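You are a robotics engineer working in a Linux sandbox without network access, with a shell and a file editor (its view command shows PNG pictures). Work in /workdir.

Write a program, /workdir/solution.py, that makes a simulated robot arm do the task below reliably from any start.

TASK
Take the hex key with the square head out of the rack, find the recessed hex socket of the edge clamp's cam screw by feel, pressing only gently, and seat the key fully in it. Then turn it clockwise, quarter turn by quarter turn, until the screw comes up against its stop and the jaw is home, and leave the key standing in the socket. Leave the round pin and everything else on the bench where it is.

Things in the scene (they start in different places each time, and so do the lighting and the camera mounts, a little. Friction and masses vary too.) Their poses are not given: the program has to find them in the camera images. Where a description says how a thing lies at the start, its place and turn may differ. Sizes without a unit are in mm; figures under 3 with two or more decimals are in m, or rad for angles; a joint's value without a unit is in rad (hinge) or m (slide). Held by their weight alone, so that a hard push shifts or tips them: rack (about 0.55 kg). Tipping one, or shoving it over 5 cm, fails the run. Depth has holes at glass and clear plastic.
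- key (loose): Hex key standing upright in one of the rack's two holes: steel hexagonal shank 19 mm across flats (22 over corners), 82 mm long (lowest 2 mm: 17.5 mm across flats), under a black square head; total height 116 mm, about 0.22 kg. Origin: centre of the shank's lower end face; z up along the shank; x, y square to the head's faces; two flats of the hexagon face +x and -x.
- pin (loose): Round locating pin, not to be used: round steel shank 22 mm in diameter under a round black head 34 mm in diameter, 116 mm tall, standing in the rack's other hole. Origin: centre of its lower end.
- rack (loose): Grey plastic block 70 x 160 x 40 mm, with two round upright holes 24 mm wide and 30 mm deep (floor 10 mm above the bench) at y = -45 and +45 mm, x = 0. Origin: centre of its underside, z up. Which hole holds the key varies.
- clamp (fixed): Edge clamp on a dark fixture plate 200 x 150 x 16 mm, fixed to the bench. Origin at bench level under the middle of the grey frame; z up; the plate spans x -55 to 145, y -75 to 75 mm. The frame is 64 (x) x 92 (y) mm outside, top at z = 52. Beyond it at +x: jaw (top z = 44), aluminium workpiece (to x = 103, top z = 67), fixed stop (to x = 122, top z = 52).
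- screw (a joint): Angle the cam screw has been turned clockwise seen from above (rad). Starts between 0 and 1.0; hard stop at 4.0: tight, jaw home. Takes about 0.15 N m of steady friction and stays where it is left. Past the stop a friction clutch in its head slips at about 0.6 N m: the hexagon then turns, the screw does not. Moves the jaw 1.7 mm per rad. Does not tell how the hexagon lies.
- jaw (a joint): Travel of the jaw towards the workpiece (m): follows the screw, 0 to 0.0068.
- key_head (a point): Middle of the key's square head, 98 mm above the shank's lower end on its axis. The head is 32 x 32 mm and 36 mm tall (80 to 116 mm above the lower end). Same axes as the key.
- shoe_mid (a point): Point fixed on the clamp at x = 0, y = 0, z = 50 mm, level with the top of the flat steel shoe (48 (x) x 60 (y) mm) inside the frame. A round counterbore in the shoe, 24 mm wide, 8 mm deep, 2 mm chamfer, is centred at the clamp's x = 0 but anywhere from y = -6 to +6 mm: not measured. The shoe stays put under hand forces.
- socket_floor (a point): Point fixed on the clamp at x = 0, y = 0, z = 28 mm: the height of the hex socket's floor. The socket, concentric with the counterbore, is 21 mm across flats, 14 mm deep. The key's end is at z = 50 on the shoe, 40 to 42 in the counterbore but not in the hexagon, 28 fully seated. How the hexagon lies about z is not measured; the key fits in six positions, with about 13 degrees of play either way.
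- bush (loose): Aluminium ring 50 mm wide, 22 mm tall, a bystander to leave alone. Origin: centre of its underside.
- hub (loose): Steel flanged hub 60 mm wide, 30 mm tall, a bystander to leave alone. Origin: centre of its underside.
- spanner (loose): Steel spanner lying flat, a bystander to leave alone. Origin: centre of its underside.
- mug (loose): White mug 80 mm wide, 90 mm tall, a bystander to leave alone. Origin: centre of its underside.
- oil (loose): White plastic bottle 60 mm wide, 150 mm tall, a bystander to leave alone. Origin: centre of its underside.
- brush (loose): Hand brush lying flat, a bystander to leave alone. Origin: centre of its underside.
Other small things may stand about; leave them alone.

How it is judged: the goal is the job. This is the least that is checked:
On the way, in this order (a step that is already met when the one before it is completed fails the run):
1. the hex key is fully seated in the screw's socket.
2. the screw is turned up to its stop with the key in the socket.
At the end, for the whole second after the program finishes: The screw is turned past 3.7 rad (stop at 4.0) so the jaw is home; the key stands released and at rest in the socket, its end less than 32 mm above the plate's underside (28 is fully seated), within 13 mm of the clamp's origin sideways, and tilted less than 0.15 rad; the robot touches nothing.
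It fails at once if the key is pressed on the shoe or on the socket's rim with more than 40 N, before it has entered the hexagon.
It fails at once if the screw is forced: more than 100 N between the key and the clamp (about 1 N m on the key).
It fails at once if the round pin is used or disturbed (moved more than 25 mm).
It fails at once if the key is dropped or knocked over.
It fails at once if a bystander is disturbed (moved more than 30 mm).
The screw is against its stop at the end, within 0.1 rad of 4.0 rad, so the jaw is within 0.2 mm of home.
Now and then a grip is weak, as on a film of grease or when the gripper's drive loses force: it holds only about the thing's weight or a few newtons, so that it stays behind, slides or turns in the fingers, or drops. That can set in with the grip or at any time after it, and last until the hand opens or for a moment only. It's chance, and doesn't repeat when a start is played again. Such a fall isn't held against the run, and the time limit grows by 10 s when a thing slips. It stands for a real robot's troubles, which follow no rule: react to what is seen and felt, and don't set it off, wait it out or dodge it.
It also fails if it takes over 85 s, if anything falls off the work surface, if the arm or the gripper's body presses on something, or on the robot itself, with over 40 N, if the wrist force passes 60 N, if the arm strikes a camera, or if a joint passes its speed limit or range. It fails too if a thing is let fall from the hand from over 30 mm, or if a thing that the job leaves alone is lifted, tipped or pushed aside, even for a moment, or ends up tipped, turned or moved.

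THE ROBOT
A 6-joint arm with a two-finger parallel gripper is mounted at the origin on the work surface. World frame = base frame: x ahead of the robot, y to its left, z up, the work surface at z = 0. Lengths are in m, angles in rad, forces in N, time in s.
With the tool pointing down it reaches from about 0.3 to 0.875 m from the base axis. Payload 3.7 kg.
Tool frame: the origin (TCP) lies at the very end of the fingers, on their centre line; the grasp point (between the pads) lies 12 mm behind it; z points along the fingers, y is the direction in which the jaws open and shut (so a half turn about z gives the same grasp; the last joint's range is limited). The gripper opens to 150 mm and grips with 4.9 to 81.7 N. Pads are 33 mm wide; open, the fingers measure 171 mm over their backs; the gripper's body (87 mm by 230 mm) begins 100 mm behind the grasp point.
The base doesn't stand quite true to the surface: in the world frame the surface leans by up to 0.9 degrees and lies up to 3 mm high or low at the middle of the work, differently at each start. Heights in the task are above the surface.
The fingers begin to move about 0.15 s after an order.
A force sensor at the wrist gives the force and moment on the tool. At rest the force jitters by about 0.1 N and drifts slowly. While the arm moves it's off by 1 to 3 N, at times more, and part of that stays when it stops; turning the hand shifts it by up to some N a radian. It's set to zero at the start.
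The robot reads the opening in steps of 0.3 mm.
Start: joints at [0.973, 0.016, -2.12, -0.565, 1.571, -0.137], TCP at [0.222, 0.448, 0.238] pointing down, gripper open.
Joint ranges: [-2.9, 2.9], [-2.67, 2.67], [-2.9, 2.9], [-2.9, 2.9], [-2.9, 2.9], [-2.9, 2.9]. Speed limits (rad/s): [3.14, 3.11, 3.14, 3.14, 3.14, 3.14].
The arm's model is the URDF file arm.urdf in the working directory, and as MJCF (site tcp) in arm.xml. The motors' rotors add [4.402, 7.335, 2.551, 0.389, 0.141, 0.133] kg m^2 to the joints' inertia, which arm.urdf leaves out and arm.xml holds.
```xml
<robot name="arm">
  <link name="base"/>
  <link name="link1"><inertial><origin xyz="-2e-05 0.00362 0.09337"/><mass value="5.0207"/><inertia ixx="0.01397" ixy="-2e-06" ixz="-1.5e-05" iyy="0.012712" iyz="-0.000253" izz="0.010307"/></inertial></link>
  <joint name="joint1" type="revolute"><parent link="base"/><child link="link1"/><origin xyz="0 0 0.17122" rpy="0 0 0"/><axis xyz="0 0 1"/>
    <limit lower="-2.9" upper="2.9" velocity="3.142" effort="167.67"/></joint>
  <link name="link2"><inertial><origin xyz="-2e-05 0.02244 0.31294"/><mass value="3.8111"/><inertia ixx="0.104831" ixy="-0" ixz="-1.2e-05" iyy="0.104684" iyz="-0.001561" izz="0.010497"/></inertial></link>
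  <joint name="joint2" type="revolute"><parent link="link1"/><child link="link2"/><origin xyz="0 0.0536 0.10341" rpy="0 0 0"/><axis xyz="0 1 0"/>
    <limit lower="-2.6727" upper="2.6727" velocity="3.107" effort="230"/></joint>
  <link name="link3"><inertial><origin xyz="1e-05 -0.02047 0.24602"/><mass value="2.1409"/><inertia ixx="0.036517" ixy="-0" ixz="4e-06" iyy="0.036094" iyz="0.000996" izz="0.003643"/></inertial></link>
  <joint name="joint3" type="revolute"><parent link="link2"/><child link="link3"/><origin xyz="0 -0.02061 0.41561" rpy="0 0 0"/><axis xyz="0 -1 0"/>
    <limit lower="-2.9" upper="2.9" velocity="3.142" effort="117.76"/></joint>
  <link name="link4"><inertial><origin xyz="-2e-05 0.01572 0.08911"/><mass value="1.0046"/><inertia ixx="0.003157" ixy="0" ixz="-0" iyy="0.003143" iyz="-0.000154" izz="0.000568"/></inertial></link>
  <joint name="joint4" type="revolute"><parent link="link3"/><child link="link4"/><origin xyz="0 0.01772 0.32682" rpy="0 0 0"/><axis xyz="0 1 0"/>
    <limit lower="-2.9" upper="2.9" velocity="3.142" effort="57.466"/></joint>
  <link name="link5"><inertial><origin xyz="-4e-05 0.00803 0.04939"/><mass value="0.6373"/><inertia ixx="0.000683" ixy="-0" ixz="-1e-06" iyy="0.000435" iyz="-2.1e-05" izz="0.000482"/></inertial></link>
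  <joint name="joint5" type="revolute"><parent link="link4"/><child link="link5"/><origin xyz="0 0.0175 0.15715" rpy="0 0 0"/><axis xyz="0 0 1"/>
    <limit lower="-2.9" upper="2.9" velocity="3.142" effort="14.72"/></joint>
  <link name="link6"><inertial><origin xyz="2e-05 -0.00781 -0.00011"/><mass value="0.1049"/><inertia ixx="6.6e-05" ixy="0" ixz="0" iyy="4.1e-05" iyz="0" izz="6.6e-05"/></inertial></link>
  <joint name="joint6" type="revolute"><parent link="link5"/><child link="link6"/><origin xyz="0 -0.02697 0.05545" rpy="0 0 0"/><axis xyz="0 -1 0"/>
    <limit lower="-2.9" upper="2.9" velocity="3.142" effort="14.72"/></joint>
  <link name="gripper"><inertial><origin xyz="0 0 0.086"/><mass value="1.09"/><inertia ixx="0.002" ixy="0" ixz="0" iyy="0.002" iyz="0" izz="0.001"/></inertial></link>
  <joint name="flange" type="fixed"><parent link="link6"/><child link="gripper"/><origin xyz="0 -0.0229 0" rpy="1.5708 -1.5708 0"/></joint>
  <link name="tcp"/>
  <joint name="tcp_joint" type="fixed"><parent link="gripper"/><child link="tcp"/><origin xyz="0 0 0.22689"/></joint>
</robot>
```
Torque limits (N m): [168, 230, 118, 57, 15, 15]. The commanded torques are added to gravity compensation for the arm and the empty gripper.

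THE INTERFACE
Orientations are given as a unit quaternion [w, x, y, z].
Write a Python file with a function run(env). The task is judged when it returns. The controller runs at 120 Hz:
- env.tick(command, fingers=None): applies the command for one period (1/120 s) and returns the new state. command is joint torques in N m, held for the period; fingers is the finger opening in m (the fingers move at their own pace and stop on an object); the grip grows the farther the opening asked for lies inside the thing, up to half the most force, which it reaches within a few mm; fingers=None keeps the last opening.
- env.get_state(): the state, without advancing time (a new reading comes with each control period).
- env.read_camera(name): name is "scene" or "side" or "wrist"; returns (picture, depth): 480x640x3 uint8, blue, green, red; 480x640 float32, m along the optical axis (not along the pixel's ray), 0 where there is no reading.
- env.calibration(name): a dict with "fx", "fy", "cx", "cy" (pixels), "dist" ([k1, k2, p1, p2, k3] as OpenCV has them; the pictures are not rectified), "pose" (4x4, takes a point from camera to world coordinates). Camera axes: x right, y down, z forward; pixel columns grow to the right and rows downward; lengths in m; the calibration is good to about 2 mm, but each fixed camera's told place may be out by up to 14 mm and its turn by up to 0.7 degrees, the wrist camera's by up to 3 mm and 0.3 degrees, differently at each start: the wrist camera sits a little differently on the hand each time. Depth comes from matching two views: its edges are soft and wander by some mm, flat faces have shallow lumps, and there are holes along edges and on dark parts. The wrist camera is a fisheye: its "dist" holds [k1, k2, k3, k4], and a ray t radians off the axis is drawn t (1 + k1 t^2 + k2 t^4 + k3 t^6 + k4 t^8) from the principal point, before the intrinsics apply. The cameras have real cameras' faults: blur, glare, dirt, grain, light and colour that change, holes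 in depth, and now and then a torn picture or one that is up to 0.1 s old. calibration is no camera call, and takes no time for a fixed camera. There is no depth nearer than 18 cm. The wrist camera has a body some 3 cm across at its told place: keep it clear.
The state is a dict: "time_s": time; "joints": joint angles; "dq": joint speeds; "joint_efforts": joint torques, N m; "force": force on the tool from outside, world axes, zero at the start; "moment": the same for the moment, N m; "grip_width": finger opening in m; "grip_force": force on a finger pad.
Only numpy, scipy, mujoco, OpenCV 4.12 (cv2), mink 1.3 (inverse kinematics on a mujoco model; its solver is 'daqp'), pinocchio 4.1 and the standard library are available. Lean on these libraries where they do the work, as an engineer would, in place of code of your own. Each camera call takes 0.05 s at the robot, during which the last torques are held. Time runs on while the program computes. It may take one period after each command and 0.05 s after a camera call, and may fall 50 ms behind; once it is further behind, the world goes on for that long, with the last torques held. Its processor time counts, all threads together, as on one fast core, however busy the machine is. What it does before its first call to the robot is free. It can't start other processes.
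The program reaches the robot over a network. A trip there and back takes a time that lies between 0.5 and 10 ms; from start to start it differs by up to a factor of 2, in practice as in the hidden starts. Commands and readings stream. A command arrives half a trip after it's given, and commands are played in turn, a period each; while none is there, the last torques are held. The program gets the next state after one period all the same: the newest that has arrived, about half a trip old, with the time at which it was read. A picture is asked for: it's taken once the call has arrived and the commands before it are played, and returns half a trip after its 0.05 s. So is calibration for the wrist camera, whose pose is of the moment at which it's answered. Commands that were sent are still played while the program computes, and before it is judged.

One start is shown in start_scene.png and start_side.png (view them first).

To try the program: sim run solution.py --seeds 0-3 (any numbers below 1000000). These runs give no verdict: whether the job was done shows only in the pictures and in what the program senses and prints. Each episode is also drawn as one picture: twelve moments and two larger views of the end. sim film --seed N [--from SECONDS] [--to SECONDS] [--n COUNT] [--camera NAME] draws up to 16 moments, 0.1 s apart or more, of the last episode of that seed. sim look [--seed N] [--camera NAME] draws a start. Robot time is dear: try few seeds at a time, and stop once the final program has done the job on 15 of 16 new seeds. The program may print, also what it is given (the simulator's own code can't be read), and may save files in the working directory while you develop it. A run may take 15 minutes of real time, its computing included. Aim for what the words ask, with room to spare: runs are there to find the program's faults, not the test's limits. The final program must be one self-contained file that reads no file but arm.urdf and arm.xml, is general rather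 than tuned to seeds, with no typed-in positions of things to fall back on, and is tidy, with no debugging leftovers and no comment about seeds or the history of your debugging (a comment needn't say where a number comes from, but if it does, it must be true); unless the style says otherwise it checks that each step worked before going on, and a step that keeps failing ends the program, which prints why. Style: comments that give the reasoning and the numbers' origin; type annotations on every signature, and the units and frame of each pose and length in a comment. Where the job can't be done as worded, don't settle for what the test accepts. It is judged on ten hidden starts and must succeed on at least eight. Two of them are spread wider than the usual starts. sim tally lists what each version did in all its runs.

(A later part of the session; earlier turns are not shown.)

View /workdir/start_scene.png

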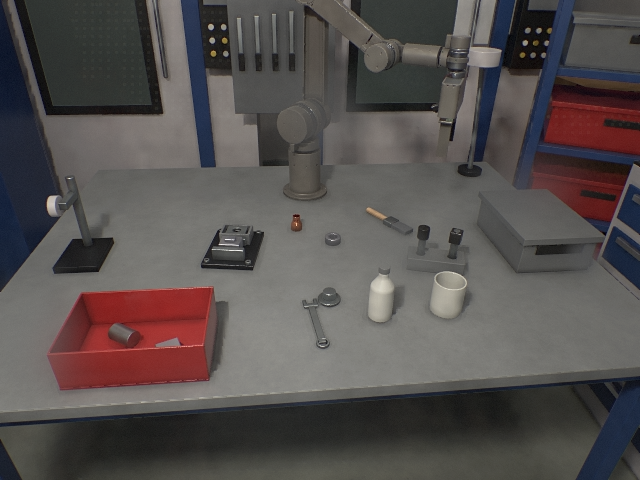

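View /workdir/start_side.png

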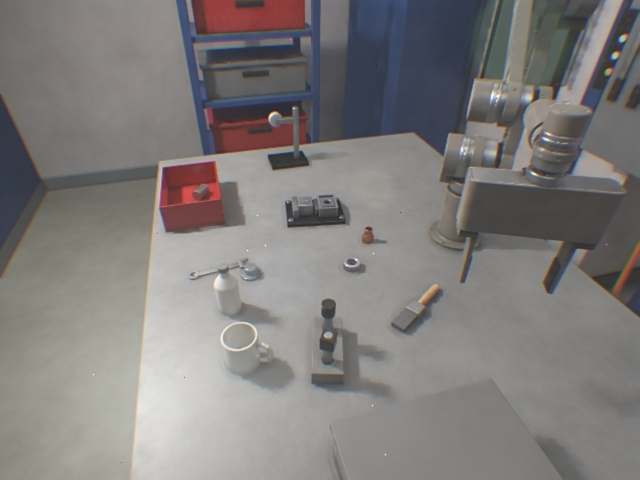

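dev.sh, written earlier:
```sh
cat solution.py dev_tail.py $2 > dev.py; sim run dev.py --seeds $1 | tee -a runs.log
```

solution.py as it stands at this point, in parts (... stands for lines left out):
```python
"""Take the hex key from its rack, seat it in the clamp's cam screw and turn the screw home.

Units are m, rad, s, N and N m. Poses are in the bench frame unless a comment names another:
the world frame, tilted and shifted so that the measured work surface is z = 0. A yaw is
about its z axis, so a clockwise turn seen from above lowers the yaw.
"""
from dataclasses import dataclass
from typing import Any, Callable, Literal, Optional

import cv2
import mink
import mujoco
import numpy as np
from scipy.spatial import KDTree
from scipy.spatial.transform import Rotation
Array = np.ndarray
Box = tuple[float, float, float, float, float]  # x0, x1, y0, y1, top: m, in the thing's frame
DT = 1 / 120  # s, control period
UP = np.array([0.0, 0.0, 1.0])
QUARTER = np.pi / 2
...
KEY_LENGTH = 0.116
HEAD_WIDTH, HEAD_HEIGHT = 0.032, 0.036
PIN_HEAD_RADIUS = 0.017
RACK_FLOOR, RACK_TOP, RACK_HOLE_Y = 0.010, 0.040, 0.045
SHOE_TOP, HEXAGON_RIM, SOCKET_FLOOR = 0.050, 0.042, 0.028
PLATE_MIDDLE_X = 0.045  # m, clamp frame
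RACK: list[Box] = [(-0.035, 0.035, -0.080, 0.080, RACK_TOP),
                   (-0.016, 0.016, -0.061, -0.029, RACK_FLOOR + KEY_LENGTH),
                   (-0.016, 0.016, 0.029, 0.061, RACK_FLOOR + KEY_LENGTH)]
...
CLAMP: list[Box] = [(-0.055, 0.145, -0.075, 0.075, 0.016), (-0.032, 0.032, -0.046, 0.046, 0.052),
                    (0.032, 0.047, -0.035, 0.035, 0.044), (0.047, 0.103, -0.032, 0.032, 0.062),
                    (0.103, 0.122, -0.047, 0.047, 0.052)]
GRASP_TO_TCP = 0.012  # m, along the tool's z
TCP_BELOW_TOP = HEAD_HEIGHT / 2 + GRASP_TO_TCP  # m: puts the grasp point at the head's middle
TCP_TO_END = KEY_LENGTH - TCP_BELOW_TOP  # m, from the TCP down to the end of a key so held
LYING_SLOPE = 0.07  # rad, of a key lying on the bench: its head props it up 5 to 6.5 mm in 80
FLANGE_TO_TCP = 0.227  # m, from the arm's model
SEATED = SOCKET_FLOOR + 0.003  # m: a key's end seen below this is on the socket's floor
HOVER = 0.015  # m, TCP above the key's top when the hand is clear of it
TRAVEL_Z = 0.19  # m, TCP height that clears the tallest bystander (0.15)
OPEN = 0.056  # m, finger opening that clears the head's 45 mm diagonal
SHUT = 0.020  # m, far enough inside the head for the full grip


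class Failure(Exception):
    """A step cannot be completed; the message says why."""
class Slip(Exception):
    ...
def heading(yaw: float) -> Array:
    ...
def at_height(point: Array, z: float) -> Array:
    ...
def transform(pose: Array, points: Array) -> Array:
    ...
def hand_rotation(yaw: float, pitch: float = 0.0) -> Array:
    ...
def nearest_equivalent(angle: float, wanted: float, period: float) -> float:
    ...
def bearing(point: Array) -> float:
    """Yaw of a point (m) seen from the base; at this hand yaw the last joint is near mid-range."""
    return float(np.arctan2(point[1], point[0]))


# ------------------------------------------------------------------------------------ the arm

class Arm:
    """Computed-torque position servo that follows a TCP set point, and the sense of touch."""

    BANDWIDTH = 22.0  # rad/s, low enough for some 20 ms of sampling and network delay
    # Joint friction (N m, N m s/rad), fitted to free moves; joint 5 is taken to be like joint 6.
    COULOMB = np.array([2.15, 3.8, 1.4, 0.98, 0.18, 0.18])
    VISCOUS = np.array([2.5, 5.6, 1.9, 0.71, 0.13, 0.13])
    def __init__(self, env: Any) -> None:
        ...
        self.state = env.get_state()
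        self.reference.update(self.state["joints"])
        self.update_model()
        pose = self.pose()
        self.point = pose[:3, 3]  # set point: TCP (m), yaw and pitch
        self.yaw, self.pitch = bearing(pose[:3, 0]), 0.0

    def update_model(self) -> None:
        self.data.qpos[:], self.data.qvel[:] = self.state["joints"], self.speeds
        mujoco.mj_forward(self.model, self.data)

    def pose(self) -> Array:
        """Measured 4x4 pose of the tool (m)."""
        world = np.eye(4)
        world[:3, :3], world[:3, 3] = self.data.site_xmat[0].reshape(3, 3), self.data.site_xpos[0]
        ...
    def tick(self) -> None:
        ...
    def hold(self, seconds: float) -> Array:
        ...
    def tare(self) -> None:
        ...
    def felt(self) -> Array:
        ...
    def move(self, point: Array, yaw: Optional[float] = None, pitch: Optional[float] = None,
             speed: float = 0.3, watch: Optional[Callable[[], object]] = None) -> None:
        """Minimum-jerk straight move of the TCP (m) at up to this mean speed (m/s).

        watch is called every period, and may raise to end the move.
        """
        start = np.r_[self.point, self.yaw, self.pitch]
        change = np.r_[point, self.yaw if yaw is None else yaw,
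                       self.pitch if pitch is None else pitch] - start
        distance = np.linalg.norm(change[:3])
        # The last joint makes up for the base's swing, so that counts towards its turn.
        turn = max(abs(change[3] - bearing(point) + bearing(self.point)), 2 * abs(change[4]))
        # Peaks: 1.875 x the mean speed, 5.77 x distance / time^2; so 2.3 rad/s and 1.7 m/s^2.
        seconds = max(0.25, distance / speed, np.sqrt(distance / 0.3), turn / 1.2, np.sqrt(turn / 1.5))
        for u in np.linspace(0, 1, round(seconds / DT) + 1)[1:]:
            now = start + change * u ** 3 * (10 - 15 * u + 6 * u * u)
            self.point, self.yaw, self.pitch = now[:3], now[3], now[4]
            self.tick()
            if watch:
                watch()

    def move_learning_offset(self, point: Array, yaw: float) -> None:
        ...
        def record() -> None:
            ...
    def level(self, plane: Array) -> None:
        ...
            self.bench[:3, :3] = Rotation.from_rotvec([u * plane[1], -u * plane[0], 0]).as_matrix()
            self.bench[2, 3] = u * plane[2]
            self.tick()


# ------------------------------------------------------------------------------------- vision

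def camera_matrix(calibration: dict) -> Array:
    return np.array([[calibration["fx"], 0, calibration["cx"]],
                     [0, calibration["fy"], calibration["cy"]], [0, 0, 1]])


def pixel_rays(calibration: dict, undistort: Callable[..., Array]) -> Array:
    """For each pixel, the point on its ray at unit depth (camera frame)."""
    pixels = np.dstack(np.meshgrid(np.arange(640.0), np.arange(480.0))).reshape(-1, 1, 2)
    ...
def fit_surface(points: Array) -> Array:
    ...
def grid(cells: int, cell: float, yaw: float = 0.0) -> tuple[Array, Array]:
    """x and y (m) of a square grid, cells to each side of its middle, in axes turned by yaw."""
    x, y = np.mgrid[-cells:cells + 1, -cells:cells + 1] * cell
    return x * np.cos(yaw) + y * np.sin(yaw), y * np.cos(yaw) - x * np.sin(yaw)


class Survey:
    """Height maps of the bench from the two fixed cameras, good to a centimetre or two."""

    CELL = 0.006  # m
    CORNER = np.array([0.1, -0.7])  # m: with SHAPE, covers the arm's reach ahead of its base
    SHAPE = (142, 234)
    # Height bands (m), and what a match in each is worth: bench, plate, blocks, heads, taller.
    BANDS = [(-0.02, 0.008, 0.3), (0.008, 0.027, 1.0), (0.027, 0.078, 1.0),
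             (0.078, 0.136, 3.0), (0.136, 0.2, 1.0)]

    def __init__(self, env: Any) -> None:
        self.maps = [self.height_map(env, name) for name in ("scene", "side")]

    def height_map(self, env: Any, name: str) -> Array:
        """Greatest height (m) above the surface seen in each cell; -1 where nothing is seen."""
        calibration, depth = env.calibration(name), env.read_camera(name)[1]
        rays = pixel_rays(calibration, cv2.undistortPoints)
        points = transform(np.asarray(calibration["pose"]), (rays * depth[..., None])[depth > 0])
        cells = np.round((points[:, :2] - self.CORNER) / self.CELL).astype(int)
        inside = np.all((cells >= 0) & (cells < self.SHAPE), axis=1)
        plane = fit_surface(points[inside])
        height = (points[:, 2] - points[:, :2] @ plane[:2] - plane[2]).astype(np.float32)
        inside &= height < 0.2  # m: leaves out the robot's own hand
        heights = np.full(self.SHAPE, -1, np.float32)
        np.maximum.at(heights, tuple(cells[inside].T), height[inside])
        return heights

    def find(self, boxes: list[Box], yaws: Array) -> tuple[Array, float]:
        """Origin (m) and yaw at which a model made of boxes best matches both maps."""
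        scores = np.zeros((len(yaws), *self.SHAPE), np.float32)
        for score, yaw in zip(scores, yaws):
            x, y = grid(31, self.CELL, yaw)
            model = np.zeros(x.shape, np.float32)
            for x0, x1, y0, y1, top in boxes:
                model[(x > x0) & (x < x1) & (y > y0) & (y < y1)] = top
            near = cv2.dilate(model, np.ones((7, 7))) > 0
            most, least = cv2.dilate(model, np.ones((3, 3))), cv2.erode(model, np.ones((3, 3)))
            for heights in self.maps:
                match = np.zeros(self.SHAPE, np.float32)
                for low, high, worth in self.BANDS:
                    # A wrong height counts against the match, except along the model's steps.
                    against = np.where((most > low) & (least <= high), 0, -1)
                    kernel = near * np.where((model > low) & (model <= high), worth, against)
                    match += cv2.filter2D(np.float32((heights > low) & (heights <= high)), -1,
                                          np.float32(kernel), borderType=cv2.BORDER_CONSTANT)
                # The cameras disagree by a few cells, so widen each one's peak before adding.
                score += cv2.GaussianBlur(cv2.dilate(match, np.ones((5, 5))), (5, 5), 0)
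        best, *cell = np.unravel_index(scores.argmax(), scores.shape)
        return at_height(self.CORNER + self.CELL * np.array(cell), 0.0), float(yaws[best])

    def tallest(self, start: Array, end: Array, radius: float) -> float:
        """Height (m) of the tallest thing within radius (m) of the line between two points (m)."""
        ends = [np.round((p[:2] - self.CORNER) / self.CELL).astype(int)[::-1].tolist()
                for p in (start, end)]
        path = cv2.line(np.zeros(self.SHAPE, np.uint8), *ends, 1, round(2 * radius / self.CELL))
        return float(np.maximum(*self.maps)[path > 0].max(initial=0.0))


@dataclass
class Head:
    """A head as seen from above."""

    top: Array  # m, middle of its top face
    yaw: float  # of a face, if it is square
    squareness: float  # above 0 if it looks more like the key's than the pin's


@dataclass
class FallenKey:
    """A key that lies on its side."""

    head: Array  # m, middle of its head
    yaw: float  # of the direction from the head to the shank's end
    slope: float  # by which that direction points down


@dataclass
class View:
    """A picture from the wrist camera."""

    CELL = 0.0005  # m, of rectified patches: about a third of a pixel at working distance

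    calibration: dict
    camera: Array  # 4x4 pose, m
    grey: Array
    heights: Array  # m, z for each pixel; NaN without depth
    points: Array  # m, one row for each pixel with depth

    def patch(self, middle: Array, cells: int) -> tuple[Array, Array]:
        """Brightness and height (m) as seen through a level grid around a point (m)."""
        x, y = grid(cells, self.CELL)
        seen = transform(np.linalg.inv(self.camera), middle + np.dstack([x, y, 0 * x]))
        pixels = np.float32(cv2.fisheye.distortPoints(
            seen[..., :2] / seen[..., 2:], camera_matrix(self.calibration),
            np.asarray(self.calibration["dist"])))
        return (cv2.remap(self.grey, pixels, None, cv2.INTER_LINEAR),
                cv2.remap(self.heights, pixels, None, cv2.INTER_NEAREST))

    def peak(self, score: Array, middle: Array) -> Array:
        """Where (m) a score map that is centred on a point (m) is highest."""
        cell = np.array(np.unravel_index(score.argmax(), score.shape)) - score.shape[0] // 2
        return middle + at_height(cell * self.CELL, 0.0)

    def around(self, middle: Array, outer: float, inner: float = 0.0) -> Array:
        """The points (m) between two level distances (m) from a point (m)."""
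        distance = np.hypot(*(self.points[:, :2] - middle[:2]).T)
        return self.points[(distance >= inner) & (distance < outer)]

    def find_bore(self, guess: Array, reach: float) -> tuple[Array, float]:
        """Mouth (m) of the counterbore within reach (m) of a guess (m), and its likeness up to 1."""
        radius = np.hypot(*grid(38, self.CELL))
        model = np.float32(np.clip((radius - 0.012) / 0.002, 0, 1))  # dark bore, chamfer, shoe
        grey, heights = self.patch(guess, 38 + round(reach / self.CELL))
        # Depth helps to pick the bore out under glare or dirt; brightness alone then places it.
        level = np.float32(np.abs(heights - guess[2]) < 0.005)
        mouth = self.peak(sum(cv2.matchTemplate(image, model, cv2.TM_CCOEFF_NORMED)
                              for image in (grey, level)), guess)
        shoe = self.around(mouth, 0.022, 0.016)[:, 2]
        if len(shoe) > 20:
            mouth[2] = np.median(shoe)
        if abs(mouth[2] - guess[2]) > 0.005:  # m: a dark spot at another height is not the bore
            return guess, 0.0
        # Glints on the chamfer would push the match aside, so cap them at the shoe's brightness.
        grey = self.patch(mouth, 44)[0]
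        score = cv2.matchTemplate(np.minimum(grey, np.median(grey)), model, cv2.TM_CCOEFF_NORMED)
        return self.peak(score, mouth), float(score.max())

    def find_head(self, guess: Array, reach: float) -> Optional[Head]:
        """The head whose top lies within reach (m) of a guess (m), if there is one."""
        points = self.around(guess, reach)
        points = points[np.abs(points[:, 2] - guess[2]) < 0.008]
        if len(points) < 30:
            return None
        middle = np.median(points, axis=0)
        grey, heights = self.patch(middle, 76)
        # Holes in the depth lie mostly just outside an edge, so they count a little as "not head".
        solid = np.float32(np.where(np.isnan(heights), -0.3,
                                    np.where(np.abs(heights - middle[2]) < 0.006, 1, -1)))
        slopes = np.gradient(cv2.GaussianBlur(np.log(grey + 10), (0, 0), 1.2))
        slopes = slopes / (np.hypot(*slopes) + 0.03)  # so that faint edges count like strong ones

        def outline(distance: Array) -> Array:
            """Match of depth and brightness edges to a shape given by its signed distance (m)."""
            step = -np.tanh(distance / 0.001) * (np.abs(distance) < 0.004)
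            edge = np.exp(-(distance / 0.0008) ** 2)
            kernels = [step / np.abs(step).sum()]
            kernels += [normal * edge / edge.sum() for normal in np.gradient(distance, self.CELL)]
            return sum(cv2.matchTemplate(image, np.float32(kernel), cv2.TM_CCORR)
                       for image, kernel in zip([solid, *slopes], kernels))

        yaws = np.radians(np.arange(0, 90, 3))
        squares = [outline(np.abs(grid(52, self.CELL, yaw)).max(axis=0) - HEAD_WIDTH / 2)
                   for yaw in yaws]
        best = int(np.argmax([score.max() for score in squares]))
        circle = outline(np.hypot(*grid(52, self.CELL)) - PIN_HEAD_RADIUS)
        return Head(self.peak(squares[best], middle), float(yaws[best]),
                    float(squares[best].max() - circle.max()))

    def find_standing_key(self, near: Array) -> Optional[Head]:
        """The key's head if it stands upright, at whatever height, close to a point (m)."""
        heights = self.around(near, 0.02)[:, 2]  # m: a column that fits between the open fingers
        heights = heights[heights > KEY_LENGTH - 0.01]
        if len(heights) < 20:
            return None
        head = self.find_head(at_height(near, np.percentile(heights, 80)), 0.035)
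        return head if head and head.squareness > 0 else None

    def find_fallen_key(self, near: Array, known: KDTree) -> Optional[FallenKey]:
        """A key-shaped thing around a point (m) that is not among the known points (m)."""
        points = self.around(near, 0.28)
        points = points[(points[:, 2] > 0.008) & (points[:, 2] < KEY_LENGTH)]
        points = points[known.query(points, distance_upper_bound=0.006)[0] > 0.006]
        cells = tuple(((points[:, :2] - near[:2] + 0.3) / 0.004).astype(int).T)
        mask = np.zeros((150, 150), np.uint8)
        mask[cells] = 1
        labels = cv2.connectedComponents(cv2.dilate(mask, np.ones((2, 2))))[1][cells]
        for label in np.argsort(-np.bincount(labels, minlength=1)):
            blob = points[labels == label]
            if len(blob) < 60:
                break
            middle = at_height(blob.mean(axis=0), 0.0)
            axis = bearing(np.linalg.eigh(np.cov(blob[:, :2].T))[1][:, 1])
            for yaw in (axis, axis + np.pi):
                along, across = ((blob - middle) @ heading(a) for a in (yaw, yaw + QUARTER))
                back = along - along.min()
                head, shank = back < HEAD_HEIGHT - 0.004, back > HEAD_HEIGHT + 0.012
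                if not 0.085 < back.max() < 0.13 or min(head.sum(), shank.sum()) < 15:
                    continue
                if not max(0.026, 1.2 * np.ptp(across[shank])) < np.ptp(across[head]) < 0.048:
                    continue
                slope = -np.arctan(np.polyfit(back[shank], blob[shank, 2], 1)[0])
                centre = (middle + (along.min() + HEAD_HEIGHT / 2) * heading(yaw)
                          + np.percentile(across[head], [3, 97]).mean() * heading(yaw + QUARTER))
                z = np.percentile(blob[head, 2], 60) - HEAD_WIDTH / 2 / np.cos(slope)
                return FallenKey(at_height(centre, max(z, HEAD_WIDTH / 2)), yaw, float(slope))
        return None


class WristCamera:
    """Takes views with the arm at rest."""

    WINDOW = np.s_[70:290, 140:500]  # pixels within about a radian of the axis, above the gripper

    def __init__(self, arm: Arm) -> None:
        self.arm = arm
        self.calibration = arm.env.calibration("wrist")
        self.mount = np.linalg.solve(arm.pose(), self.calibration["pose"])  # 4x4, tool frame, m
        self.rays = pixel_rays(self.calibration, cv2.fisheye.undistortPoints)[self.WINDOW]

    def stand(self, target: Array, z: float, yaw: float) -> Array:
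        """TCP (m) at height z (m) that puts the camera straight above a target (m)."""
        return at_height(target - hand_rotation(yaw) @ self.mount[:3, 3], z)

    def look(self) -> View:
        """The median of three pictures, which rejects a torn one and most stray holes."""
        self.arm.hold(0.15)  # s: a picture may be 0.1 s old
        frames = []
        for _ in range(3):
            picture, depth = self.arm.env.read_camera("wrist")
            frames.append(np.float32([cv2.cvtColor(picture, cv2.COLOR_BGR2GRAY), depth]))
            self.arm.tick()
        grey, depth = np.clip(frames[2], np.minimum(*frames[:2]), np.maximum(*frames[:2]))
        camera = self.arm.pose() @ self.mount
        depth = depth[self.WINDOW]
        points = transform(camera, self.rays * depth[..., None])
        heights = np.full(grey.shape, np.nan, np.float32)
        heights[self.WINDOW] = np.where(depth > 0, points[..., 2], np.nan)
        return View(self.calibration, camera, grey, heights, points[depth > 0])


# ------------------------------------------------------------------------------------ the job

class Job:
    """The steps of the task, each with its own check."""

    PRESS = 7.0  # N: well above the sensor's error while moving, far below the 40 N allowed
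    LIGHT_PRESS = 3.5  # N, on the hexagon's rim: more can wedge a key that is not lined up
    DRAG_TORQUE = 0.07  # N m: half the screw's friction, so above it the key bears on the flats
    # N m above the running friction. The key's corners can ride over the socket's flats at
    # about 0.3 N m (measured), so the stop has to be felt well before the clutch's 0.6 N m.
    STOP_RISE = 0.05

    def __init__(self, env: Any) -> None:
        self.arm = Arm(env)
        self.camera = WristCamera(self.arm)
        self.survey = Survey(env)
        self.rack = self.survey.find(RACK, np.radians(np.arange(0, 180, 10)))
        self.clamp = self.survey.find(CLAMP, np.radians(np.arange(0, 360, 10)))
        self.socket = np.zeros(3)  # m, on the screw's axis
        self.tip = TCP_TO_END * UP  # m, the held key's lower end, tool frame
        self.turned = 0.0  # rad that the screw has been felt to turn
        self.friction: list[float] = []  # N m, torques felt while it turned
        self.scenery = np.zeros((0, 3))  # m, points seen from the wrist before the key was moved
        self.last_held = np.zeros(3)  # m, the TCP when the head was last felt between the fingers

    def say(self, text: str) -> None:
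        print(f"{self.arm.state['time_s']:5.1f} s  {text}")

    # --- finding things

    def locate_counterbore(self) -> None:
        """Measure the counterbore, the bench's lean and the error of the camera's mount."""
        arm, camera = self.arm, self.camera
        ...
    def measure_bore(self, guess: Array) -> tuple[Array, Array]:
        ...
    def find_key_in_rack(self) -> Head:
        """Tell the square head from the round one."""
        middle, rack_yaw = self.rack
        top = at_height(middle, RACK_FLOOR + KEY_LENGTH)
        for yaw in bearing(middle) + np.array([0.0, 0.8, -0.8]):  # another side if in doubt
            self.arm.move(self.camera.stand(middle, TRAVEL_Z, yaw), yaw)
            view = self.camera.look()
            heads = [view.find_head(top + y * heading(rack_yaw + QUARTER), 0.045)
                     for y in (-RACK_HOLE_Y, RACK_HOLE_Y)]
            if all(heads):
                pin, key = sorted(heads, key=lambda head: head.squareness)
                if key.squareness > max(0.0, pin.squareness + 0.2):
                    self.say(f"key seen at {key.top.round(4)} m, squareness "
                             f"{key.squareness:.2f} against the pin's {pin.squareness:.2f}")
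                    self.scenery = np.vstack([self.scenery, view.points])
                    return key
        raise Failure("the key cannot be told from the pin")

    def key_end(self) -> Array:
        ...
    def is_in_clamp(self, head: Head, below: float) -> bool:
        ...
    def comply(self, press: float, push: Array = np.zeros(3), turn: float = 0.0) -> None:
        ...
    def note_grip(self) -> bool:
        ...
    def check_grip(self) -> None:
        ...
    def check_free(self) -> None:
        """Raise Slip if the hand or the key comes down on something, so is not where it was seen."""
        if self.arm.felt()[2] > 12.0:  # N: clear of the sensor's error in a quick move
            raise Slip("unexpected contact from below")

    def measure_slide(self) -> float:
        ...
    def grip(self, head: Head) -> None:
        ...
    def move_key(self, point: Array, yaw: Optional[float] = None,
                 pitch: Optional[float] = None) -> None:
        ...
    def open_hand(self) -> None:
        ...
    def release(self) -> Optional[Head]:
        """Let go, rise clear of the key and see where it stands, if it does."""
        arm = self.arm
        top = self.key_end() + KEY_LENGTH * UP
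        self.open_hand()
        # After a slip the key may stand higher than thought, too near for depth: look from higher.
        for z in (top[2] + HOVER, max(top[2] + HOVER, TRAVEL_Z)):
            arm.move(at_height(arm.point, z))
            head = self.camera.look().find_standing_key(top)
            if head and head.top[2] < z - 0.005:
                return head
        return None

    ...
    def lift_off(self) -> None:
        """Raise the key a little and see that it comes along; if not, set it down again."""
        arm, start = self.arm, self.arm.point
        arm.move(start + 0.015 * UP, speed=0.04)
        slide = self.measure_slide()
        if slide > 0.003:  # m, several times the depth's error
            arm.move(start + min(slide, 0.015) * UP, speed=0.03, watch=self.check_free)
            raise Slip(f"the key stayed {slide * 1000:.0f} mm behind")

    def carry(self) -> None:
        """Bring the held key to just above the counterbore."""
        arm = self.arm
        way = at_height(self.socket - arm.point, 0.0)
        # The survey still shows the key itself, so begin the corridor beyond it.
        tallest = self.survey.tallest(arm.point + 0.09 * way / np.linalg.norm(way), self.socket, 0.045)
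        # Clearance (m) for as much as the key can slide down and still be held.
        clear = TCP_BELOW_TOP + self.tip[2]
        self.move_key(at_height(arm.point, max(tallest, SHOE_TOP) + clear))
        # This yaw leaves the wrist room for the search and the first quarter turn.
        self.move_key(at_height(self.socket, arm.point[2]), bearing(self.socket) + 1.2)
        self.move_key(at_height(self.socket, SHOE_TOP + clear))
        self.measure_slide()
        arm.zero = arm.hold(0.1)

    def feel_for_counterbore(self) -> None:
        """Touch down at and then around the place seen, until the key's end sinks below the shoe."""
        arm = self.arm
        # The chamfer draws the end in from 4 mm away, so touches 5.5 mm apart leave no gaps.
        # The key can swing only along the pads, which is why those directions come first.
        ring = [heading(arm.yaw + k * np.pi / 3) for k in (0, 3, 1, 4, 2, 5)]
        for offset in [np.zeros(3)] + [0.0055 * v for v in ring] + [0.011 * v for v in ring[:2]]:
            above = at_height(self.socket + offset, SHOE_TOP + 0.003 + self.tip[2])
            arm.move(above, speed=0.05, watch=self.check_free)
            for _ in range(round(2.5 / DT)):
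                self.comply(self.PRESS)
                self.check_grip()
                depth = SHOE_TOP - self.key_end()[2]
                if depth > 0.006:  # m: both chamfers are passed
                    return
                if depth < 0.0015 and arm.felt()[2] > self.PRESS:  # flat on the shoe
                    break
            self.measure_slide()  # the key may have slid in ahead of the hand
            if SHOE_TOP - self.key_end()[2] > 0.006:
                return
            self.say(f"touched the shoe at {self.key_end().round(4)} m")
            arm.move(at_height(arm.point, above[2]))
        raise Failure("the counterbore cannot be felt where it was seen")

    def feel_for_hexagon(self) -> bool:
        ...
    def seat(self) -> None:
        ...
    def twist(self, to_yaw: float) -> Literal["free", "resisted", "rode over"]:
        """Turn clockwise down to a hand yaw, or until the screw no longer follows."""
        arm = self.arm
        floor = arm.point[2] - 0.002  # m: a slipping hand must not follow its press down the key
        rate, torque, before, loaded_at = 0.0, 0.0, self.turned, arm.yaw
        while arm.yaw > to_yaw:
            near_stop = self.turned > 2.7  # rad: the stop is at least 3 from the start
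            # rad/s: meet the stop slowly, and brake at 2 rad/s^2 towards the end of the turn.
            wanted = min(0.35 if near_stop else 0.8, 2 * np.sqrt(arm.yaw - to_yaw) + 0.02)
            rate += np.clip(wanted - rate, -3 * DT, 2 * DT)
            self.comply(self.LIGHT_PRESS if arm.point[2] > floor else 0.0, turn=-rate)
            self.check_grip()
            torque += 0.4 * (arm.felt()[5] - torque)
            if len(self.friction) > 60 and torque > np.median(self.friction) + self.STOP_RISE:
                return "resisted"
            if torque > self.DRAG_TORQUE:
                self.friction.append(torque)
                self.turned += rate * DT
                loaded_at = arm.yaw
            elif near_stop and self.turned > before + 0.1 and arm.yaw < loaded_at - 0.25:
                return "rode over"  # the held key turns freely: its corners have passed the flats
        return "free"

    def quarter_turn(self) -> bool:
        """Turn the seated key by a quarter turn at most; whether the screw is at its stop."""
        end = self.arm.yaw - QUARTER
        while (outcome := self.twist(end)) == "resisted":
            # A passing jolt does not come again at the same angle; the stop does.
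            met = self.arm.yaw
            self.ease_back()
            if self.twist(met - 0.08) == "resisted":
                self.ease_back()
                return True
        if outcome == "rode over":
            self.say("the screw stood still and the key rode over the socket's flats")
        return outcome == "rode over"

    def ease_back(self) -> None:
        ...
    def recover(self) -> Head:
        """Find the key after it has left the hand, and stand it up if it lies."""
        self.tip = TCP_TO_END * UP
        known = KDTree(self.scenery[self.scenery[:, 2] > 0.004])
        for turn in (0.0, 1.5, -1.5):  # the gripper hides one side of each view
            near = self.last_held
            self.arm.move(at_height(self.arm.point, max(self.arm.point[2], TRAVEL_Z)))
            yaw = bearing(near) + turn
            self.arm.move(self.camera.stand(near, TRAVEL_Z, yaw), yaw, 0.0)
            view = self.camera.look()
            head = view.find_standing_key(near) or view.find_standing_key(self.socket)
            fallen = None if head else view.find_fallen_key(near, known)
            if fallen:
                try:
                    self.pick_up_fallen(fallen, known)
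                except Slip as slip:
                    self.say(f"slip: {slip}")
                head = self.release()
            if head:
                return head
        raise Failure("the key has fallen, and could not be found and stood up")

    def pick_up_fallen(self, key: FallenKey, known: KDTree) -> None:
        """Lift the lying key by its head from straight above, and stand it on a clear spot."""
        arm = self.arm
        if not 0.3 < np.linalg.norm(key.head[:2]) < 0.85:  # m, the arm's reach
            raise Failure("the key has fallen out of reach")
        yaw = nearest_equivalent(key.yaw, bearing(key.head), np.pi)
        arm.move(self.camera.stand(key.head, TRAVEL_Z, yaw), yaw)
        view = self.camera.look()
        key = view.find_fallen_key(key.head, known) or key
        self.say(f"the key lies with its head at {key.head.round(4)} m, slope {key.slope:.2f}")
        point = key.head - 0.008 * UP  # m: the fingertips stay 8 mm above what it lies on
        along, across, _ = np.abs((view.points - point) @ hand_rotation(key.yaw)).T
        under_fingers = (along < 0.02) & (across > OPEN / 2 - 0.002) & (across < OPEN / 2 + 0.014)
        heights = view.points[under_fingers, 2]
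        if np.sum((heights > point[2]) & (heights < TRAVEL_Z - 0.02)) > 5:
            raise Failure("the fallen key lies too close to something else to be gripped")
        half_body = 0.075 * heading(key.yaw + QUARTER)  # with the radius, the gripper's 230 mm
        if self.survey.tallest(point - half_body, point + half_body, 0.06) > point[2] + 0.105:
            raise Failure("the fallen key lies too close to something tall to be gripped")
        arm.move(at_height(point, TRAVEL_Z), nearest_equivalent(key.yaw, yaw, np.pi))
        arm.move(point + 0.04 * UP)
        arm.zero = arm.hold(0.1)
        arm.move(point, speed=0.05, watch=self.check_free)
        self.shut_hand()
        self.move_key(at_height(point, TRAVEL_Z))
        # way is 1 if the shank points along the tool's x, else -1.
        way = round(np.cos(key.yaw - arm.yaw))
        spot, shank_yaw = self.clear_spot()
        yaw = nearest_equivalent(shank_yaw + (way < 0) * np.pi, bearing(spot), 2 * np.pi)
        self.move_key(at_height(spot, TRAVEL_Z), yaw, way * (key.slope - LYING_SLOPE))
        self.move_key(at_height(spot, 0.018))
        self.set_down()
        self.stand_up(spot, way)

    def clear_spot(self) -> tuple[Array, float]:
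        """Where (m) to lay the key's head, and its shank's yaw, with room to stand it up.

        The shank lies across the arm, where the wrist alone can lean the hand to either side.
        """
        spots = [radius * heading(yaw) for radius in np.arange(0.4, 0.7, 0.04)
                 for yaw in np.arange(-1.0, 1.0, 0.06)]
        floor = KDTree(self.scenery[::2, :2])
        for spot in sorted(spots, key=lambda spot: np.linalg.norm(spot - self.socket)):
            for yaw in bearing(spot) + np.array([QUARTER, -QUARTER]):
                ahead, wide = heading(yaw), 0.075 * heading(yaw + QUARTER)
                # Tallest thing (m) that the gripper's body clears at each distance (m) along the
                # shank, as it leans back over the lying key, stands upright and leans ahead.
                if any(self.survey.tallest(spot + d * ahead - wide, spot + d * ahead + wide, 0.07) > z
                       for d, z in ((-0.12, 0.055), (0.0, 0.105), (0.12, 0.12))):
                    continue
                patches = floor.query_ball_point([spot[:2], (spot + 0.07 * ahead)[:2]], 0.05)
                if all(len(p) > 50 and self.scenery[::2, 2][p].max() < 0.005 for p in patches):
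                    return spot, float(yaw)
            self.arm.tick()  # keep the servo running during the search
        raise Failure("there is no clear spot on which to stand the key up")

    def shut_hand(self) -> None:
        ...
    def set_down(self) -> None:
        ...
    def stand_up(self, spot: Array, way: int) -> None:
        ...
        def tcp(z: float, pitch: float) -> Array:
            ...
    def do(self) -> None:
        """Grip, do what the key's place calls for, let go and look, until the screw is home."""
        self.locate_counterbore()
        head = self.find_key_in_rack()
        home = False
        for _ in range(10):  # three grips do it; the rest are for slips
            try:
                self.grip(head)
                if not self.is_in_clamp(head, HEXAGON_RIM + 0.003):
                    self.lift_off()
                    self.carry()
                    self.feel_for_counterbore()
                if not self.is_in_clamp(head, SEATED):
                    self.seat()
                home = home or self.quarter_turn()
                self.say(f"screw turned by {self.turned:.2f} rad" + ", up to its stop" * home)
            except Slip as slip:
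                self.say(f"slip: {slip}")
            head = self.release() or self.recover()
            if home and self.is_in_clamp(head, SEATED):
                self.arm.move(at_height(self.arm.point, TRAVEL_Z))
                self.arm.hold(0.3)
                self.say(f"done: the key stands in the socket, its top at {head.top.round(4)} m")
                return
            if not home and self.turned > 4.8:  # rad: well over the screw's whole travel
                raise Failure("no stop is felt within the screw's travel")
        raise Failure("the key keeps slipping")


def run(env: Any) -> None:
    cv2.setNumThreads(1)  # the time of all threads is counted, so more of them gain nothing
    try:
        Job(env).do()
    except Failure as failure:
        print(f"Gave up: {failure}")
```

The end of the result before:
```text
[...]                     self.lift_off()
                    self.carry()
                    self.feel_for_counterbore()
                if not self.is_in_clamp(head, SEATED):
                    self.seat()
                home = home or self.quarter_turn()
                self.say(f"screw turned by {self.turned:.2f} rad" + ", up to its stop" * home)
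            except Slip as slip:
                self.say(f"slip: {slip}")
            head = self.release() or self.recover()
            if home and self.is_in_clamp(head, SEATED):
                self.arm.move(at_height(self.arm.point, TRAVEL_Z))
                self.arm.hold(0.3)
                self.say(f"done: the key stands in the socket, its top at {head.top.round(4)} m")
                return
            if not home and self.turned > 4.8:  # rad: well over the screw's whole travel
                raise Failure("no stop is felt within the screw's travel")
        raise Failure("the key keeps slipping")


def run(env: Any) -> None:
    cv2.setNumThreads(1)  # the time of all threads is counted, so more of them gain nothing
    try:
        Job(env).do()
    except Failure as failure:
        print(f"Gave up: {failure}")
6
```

```bash
cd /workdir; cat > ed3.py <<'E'
s=open('solution.py').read()
def rep(a,b):
    global s
    assert s.count(a)==1,(s.count(a),a)
    s=s.replace(a,b)
rep('''screw home.

Units''','''screw home.

The fixed cameras place the rack and the clamp roughly and the wrist camera measures them.
From just above the counterbore on, the key is led by touch: in over the chamfer, round until
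the hexagon lines up, down to the floor, and on by regripped quarter turns until the torque
rises. After every release the key is looked at again, so a slip is met like any other regrip.

Units''')
rep('''TRAVEL_Z = 0.19''','''NEAREST, FARTHEST = 0.32, 0.85  # m from the base's axis: a little inside the arm's reach
TRAVEL_Z = 0.19''')
rep('''        """TCP (m) at height z (m) that puts the camera straight above a target (m)."""
        return at_height(target - hand_rotation(yaw) @ self.mount[:3, 3], z)
''','''        """TCP (m) at height z (m) that puts the camera above a target (m), as reach allows."""
        point = (target - hand_rotation(yaw) @ self.mount[:3, 3])[:2]
        radius = np.linalg.norm(point)
        return at_height(point * np.clip(radius, NEAREST, FARTHEST) / radius, z)
''')
rep("if not 0.3 < np.linalg.norm(key.head[:2]) < 0.85:  # m, the arm's reach","if not NEAREST < np.linalg.norm(key.head[:2]) < FARTHEST:")
rep('''        self.turned = 0.0  # rad''','''        self.pin = np.zeros(3)  # m, middle of its top
        self.turned = 0.0  # rad''')
rep('''                    self.scenery = np.vstack''','''                    self.pin = pin.top
                    self.scenery = np.vstack''')
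rep('''    def find_standing_key(self, near: Array) -> Optional[Head]:
        """The key's head if it stands upright, at whatever height, close to a point (m)."""''','''    def find_standing_key(self, near: Array, pin: Array) -> Optional[Head]:
        """The upright key's head, at any height, close to a point (m) and away from the pin (m)."""''')
rep('''        return head if head and head.squareness > 0 else None
''','''        if head and head.squareness > 0 and np.linalg.norm((head.top - pin)[:2]) > HEAD_WIDTH:
            return head
        return None
''')
rep("find_standing_key(top)","find_standing_key(top, self.pin)")
rep("head = view.find_standing_key(near) or view.find_standing_key(self.socket)","head = (view.find_standing_key(near, self.pin)\n                    or view.find_standing_key(self.socket, self.pin))")
rep('''        slide = self.measure_slide()
        if slide > 0.003:  # m, several times the depth's error
            arm.move(start + min(slide, 0.015) * UP, speed=0.03, watch=self.check_free)
            raise Slip(f"the key stayed {slide * 1000:.0f} mm behind")
''','''        slide, force = self.measure_slide(), arm.state["grip_force"]
        # 3 mm is several times the depth's error; a sound grip reads 41 N.
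        if slide > 0.003 or force < 30.0:
            arm.move(start + np.clip(slide, 0, 0.015) * UP, speed=0.03, watch=self.check_free)
            raise Slip(f"the key stayed {slide * 1000:.0f} mm behind in a grip of {force:.0f} N")
''')
rep('''        way = at_height(self.socket - arm.point, 0.0)
        # The survey still shows the key itself, so begin the corridor beyond it.
        tallest = self.survey.tallest(arm.point + 0.09 * way / np.linalg.norm(way), self.socket, 0.045)
''','''        # The survey still shows the key itself, so begin the corridor beyond it. Its half width
        # (m) covers the shank and the survey's error.
        beyond = arm.point + 0.09 * heading(bearing(self.socket - arm.point))
        tallest = self.survey.tallest(beyond, self.socket, 0.045)
''')
rep('''"""Touch down at and then around the place seen, until the key's end sinks below the shoe."""''','''"""Touch down at and then around the place seen, until the key sinks into the shoe."""''')
rep('''            for _ in range(round(2.5 / DT)):
''','''            stalled = 0.0  # s spent pressing on the shoe's top
            for _ in range(round(3.0 / DT)):
''')
rep('''                if depth < 0.0015 and arm.felt()[2] > self.PRESS:  # flat on the shoe
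''','''                stalled += DT * (depth < 0.0015 and arm.felt()[2] > 0.8 * self.PRESS)
                if stalled > 0.25:
''')
rep('''            near_stop = self.turned > 2.7  # rad: the stop is at least 3 from the start
''','''            near_stop = self.turned > self.LEAST_TRAVEL
''')
rep('''            if len(self.friction) > 60 and torque > np.median(self.friction) + self.STOP_RISE:
''','''            limit = np.median(self.friction) + self.STOP_RISE if near_stop else self.BIND_TORQUE
            if torque > limit:
''')
rep('''    STOP_RISE = 0.05
''','''    STOP_RISE = 0.05
    LEAST_TRAVEL = 2.6  # rad: the stop is 3 or more from the start, less what may go unfelt
    BIND_TORQUE = 0.35  # N m: over twice the screw's friction, the most applied before that
''')
rep('''                self.ease_back()
                return True
''','''                self.ease_back()
                if self.turned <= self.LEAST_TRAVEL:
                    raise Slip("the key binds before the screw can be at its stop")
                return True
''')
rep('''        end = self.arm.yaw - QUARTER
''','''        # A long search for the hexagon may have used up some of the wrist's room.
        end = max(self.arm.yaw, bearing(self.socket) - 0.1) - QUARTER
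''')
rep('''        self.move_key(at_height(spot, 0.018))
''','''        self.move_key(at_height(spot, KEY_LENGTH))
        arm.zero = arm.hold(0.1)
        # Slowly from here: a key that has drooped in the fingers meets the bench early.
        arm.move(at_height(spot, 0.018), speed=0.07, watch=self.check_free)
''')
rep("> 12.0:  # N: clear","> 15.0:  # N: clear")
rep('''"""Raise Slip if the hand or the key comes down on something, so is not where it was seen."""''','''"""Raise Slip if the hand or the key comes down on something it should have cleared."""''')
rep('''        spots = [radius * heading(yaw) for radius in np.arange(0.4, 0.7, 0.04)
''','''        # Any nearer than 0.44 m the elbow would fold close to its limit.
        spots = [radius * heading(yaw) for radius in np.arange(0.44, 0.74, 0.04)
''')
rep('''                if any(self.survey.tallest(spot + d * ahead - wide, spot + d * ahead + wide, 0.07) > z
                       for d, z in ((-0.12, 0.055), (0.0, 0.105), (0.12, 0.12))):
''','''                room = ((spot - 0.12 * ahead, 0.055), (spot, 0.105), (spot + 0.12 * ahead, 0.12))
                if any(self.survey.tallest(at - wide, at + wide, 0.07) > z for at, z in room):
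''')
rep('''clears at each distance (m) along the
                # shank, as it leans back over the lying key, stands upright and leans ahead.''','''clears at three places (m), as it
                # leans back from the lying key, stands upright and leans ahead.''')
rep('''        seconds = max(0.25, distance / speed, np.sqrt(distance / 0.3), turn / 1.2, np.sqrt(turn / 1.5))''','''        seconds = max(0.25, distance / speed, np.sqrt(distance / 0.3),
                      turn / 1.2, np.sqrt(turn / 1.5))''')
rep('raise Failure("the key keeps slipping")','raise Failure("the screw is not home after ten grips")')
rep('''    def update_model(self) -> None:
''','''    def update_model(self) -> None:
        """Bring kinematics and dynamics up to the newest reading."""
''')
rep('''def camera_matrix(calibration: dict) -> Array:
''','''def camera_matrix(calibration: dict) -> Array:
    """Intrinsics (pixels) as OpenCV takes them."""
''')
rep('''    def say(self, text: str) -> None:
''','''    def say(self, text: str) -> None:
        """Report progress with the robot's time."""
''')
rep('''def run(env: Any) -> None:
''','''def run(env: Any) -> None:
    """Do the job, or print why it could not be done."""
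''')
rep("# Joint friction (N m, N m s/rad), fitted to free moves;","# Joint friction (N m, N m s/rad), fitted to free moves;")
open('solution.py','w').write(s)
E
python3 ed3.py; awk 'length>100' solution.py
cat > inj_off.py <<'E'
_ff=Job.feel_for_counterbore;_fh=Job.feel_for_hexagon;_c=[0]
def _f(s):
    true=s.socket.copy();s.socket=true+.007*heading(true[0]*1e4);_ff(s);s.socket=true
def _h(s):
    _c[0]+=1
    if _c[0]==1: s.arm.opening=.036
    return _fh(s)
Job.feel_for_counterbore=_f;Job.feel_for_hexagon=_h
E
cat > t6.py <<'E'
from solution import *
import pickle,glob
class E:
    def __init__(s,d):s.d=d
    def calibration(s,n):return s.d[n+'_c']
    def read_camera(s,n):return s.d[n][1]
for f in sorted(glob.glob('data/p0*')):
    S=Survey(E(pickle.load(open(f,'rb'))));m=S.maps;o=[]
    for maps in (m,m[:1],m[1:]):
        S.maps=maps;p,y=S.find(CLAMP,np.radians(np.arange(0,360,10)));o+=[(p+.045*heading(y))[:2].round(3),S.find(RACK,np.radians(np.arange(0,180,10)))[0][:2].round(3)]
    print(*o)
E
python3 t6.py && sh dev.sh 7-9 inj_off.py
```

```text
        """Mouth (m) of the counterbore within reach (m) of a guess (m), and its likeness up to 1."""
[ 0.516 -0.024] [0.616 0.182] [ 0.51  -0.024] [0.616 0.182] [ 0.522 -0.024] [0.622 0.188]
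[ 0.658 -0.127] [0.562 0.176] [ 0.658 -0.127] [0.562 0.176] [ 0.658 -0.127] [0.562 0.176]
[ 0.577 -0.286] [0.526 0.194] [ 0.582 -0.284] [0.526 0.194] [ 0.577 -0.28 ] [0.52 0.2 ]
[ 0.546 -0.228] [0.406 0.122] [ 0.546 -0.234] [0.412 0.122] [ 0.546 -0.222] [0.406 0.128]
[ 0.516 -0.108] [0.502 0.248] [ 0.522 -0.12 ] [0.508 0.242] [ 0.51  -0.102] [0.502 0.26 ]
[ 0.568 -0.127] [0.52  0.182] [ 0.556 -0.133] [0.514 0.182] [ 0.58  -0.127] [0.532 0.188]
[ 0.594 -0.158] [0.616 0.158] [ 0.606 -0.158] [0.622 0.158] [ 0.588 -0.158] [0.61  0.158]
[ 0.592 -0.259] [0.592 0.254] [ 0.586 -0.259] [0.592 0.248] [ 0.598 -0.259] [0.598 0.254]
seed 7: ran (34.04 s, 1.13 s of it while the program computed)
  peaks (forces smoothed over 0.04 s; joint_speed as a share of its limit): {'wrist_N': 6.74, 'joint_speed': 0.71}
  printed:
      7.8 s  counterbore seen at [ 0.4706 -0.0274  0.0499] m
     10.5 s  key seen at [0.633  0.218  0.1257] m, squareness 0.47 against the pin's -0.38
     13.7 s  slide -1.1
     16.1 s  slide -0.2
     17.8 s  slide 0.2
     17.8 s  touched the shoe at [ 0.4782 -0.0285  0.0506] m
     19.3 s  slide 0.0
     19.3 s  touched the shoe at [ 0.4804 -0.0232  0.0506] m
     20.9 s  slide -0.1
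     20.9 s  touched the shoe at [ 0.4759 -0.0335  0.0507] m
     22.4 s  slide 0.1
     22.4 s  touched the shoe at [ 0.4751 -0.0238  0.0506] m
     23.9 s  slide 0.0
     23.9 s  touched the shoe at [ 0.4812 -0.0332  0.0506] m
     27.7 s  slide -0.0
     27.7 s  touched the shoe at [ 0.4719 -0.0287  0.0482] m
     29.3 s  slide 0.0
     29.3 s  touched the shoe at [ 0.4836 -0.0278  0.0506] m
     30.8 s  slide -0.1
     30.8 s  touched the shoe at [ 0.4829 -0.0182  0.0507] m
     32.5 s  slide 0.0
     32.5 s  touched the shoe at [ 0.4735 -0.039   0.0507] m
    Gave up: the counterbore cannot be felt where it was seen
    data/r_19713.pkl
seed 8: ran (47.21 s, 1.51 s of it while the program computed)
  peaks (forces smoothed over 0.04 s; joint_speed as a share of its limit): {'wrist_N': 7.24, 'joint_speed': 0.73}
  printed:
      8.0 s  counterbore seen at [ 0.4985 -0.0386  0.0498] m
     10.6 s  key seen at [0.511  0.1897 0.1258] m, squareness 0.44 against the pin's -0.41
     13.5 s  slide 1.6
     15.9 s  slide -0.2
     17.6 s  slide 0.2
     17.6 s  touched the shoe at [ 0.4949 -0.0332  0.0503] m
     19.1 s  slide 0.0
     19.1 s  touched the shoe at [ 0.4972 -0.0279  0.0503] m
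     20.7 s  slide 0.0
     20.7 s  touched the shoe at [ 0.4925 -0.0382  0.0503] m
     22.3 s  slide -0.1
     22.3 s  touched the shoe at [ 0.492  -0.0287  0.0504] m
     24.0 s  slip: the fingers are 34 mm apart
     29.3 s  screw turned by 1.13 rad
     35.8 s  screw turned by 2.70 rad
     44.1 s  screw turned by 3.76 rad, up to its stop
     45.9 s  done: the key stands in the socket, its top at [ 0.4997 -0.0368  0.1434] m
    data/r_15812.pkl
    WEAK 13.2-13.2 gf 21
    WEAK 27.9-28.5 gf 18
seed 9: ran (32.1 s, 1.03 s of it while the program computed)
  peaks (forces smoothed over 0.04 s; joint_speed as a share of its limit): {'wrist_N': 8.1, 'joint_speed': 0.71}
  printed:
      7.9 s  counterbore seen at [ 0.458  -0.1003  0.0501] m
     10.5 s  key seen at [0.6287 0.0608 0.1258] m, squareness 0.41 against the pin's -0.41
     14.0 s  slide -0.6
     16.0 s  slide -0.6
     17.7 s  slide 0.6
     17.7 s  touched the shoe at [ 0.4649 -0.1038  0.0504] m
     19.3 s  slide 0.1
     19.3 s  touched the shoe at [ 0.4679 -0.0993  0.0503] m
     20.9 s  slide -0.0
     20.9 s  touched the shoe at [ 0.462  -0.1083  0.0503] m
     22.5 s  slide 0.0
     22.5 s  touched the shoe at [ 0.4626 -0.0989  0.05  ] m
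     24.0 s  slide -0.1
     24.0 s  touched the shoe at [ 0.4671 -0.1091  0.0504] m
     25.7 s  slide 0.1
     25.7 s  touched the shoe at [ 0.4594 -0.1033  0.0499] m
     27.2 s  slide -0.1
     27.2 s  touched the shoe at [ 0.4702 -0.1043  0.0504] m
     28.8 s  slide 0.0
     28.8 s  touched the shoe at [ 0.4711 -0.0945  0.0504] m
     30.6 s  slide -0.0
     30.6 s  touched the shoe at [ 0.4587 -0.1131  0.0504] m
    Gave up: the counterbore cannot be felt where it was seen
    data/r_10968.pkl
seed 7 drawn, picture: /workdir/pics/film_27_7.png
seed 8 drawn, picture: /workdir/pics/film_27_8.png
seed 9 drawn, picture: /workdir/pics/film_27_9.png
3 run
```

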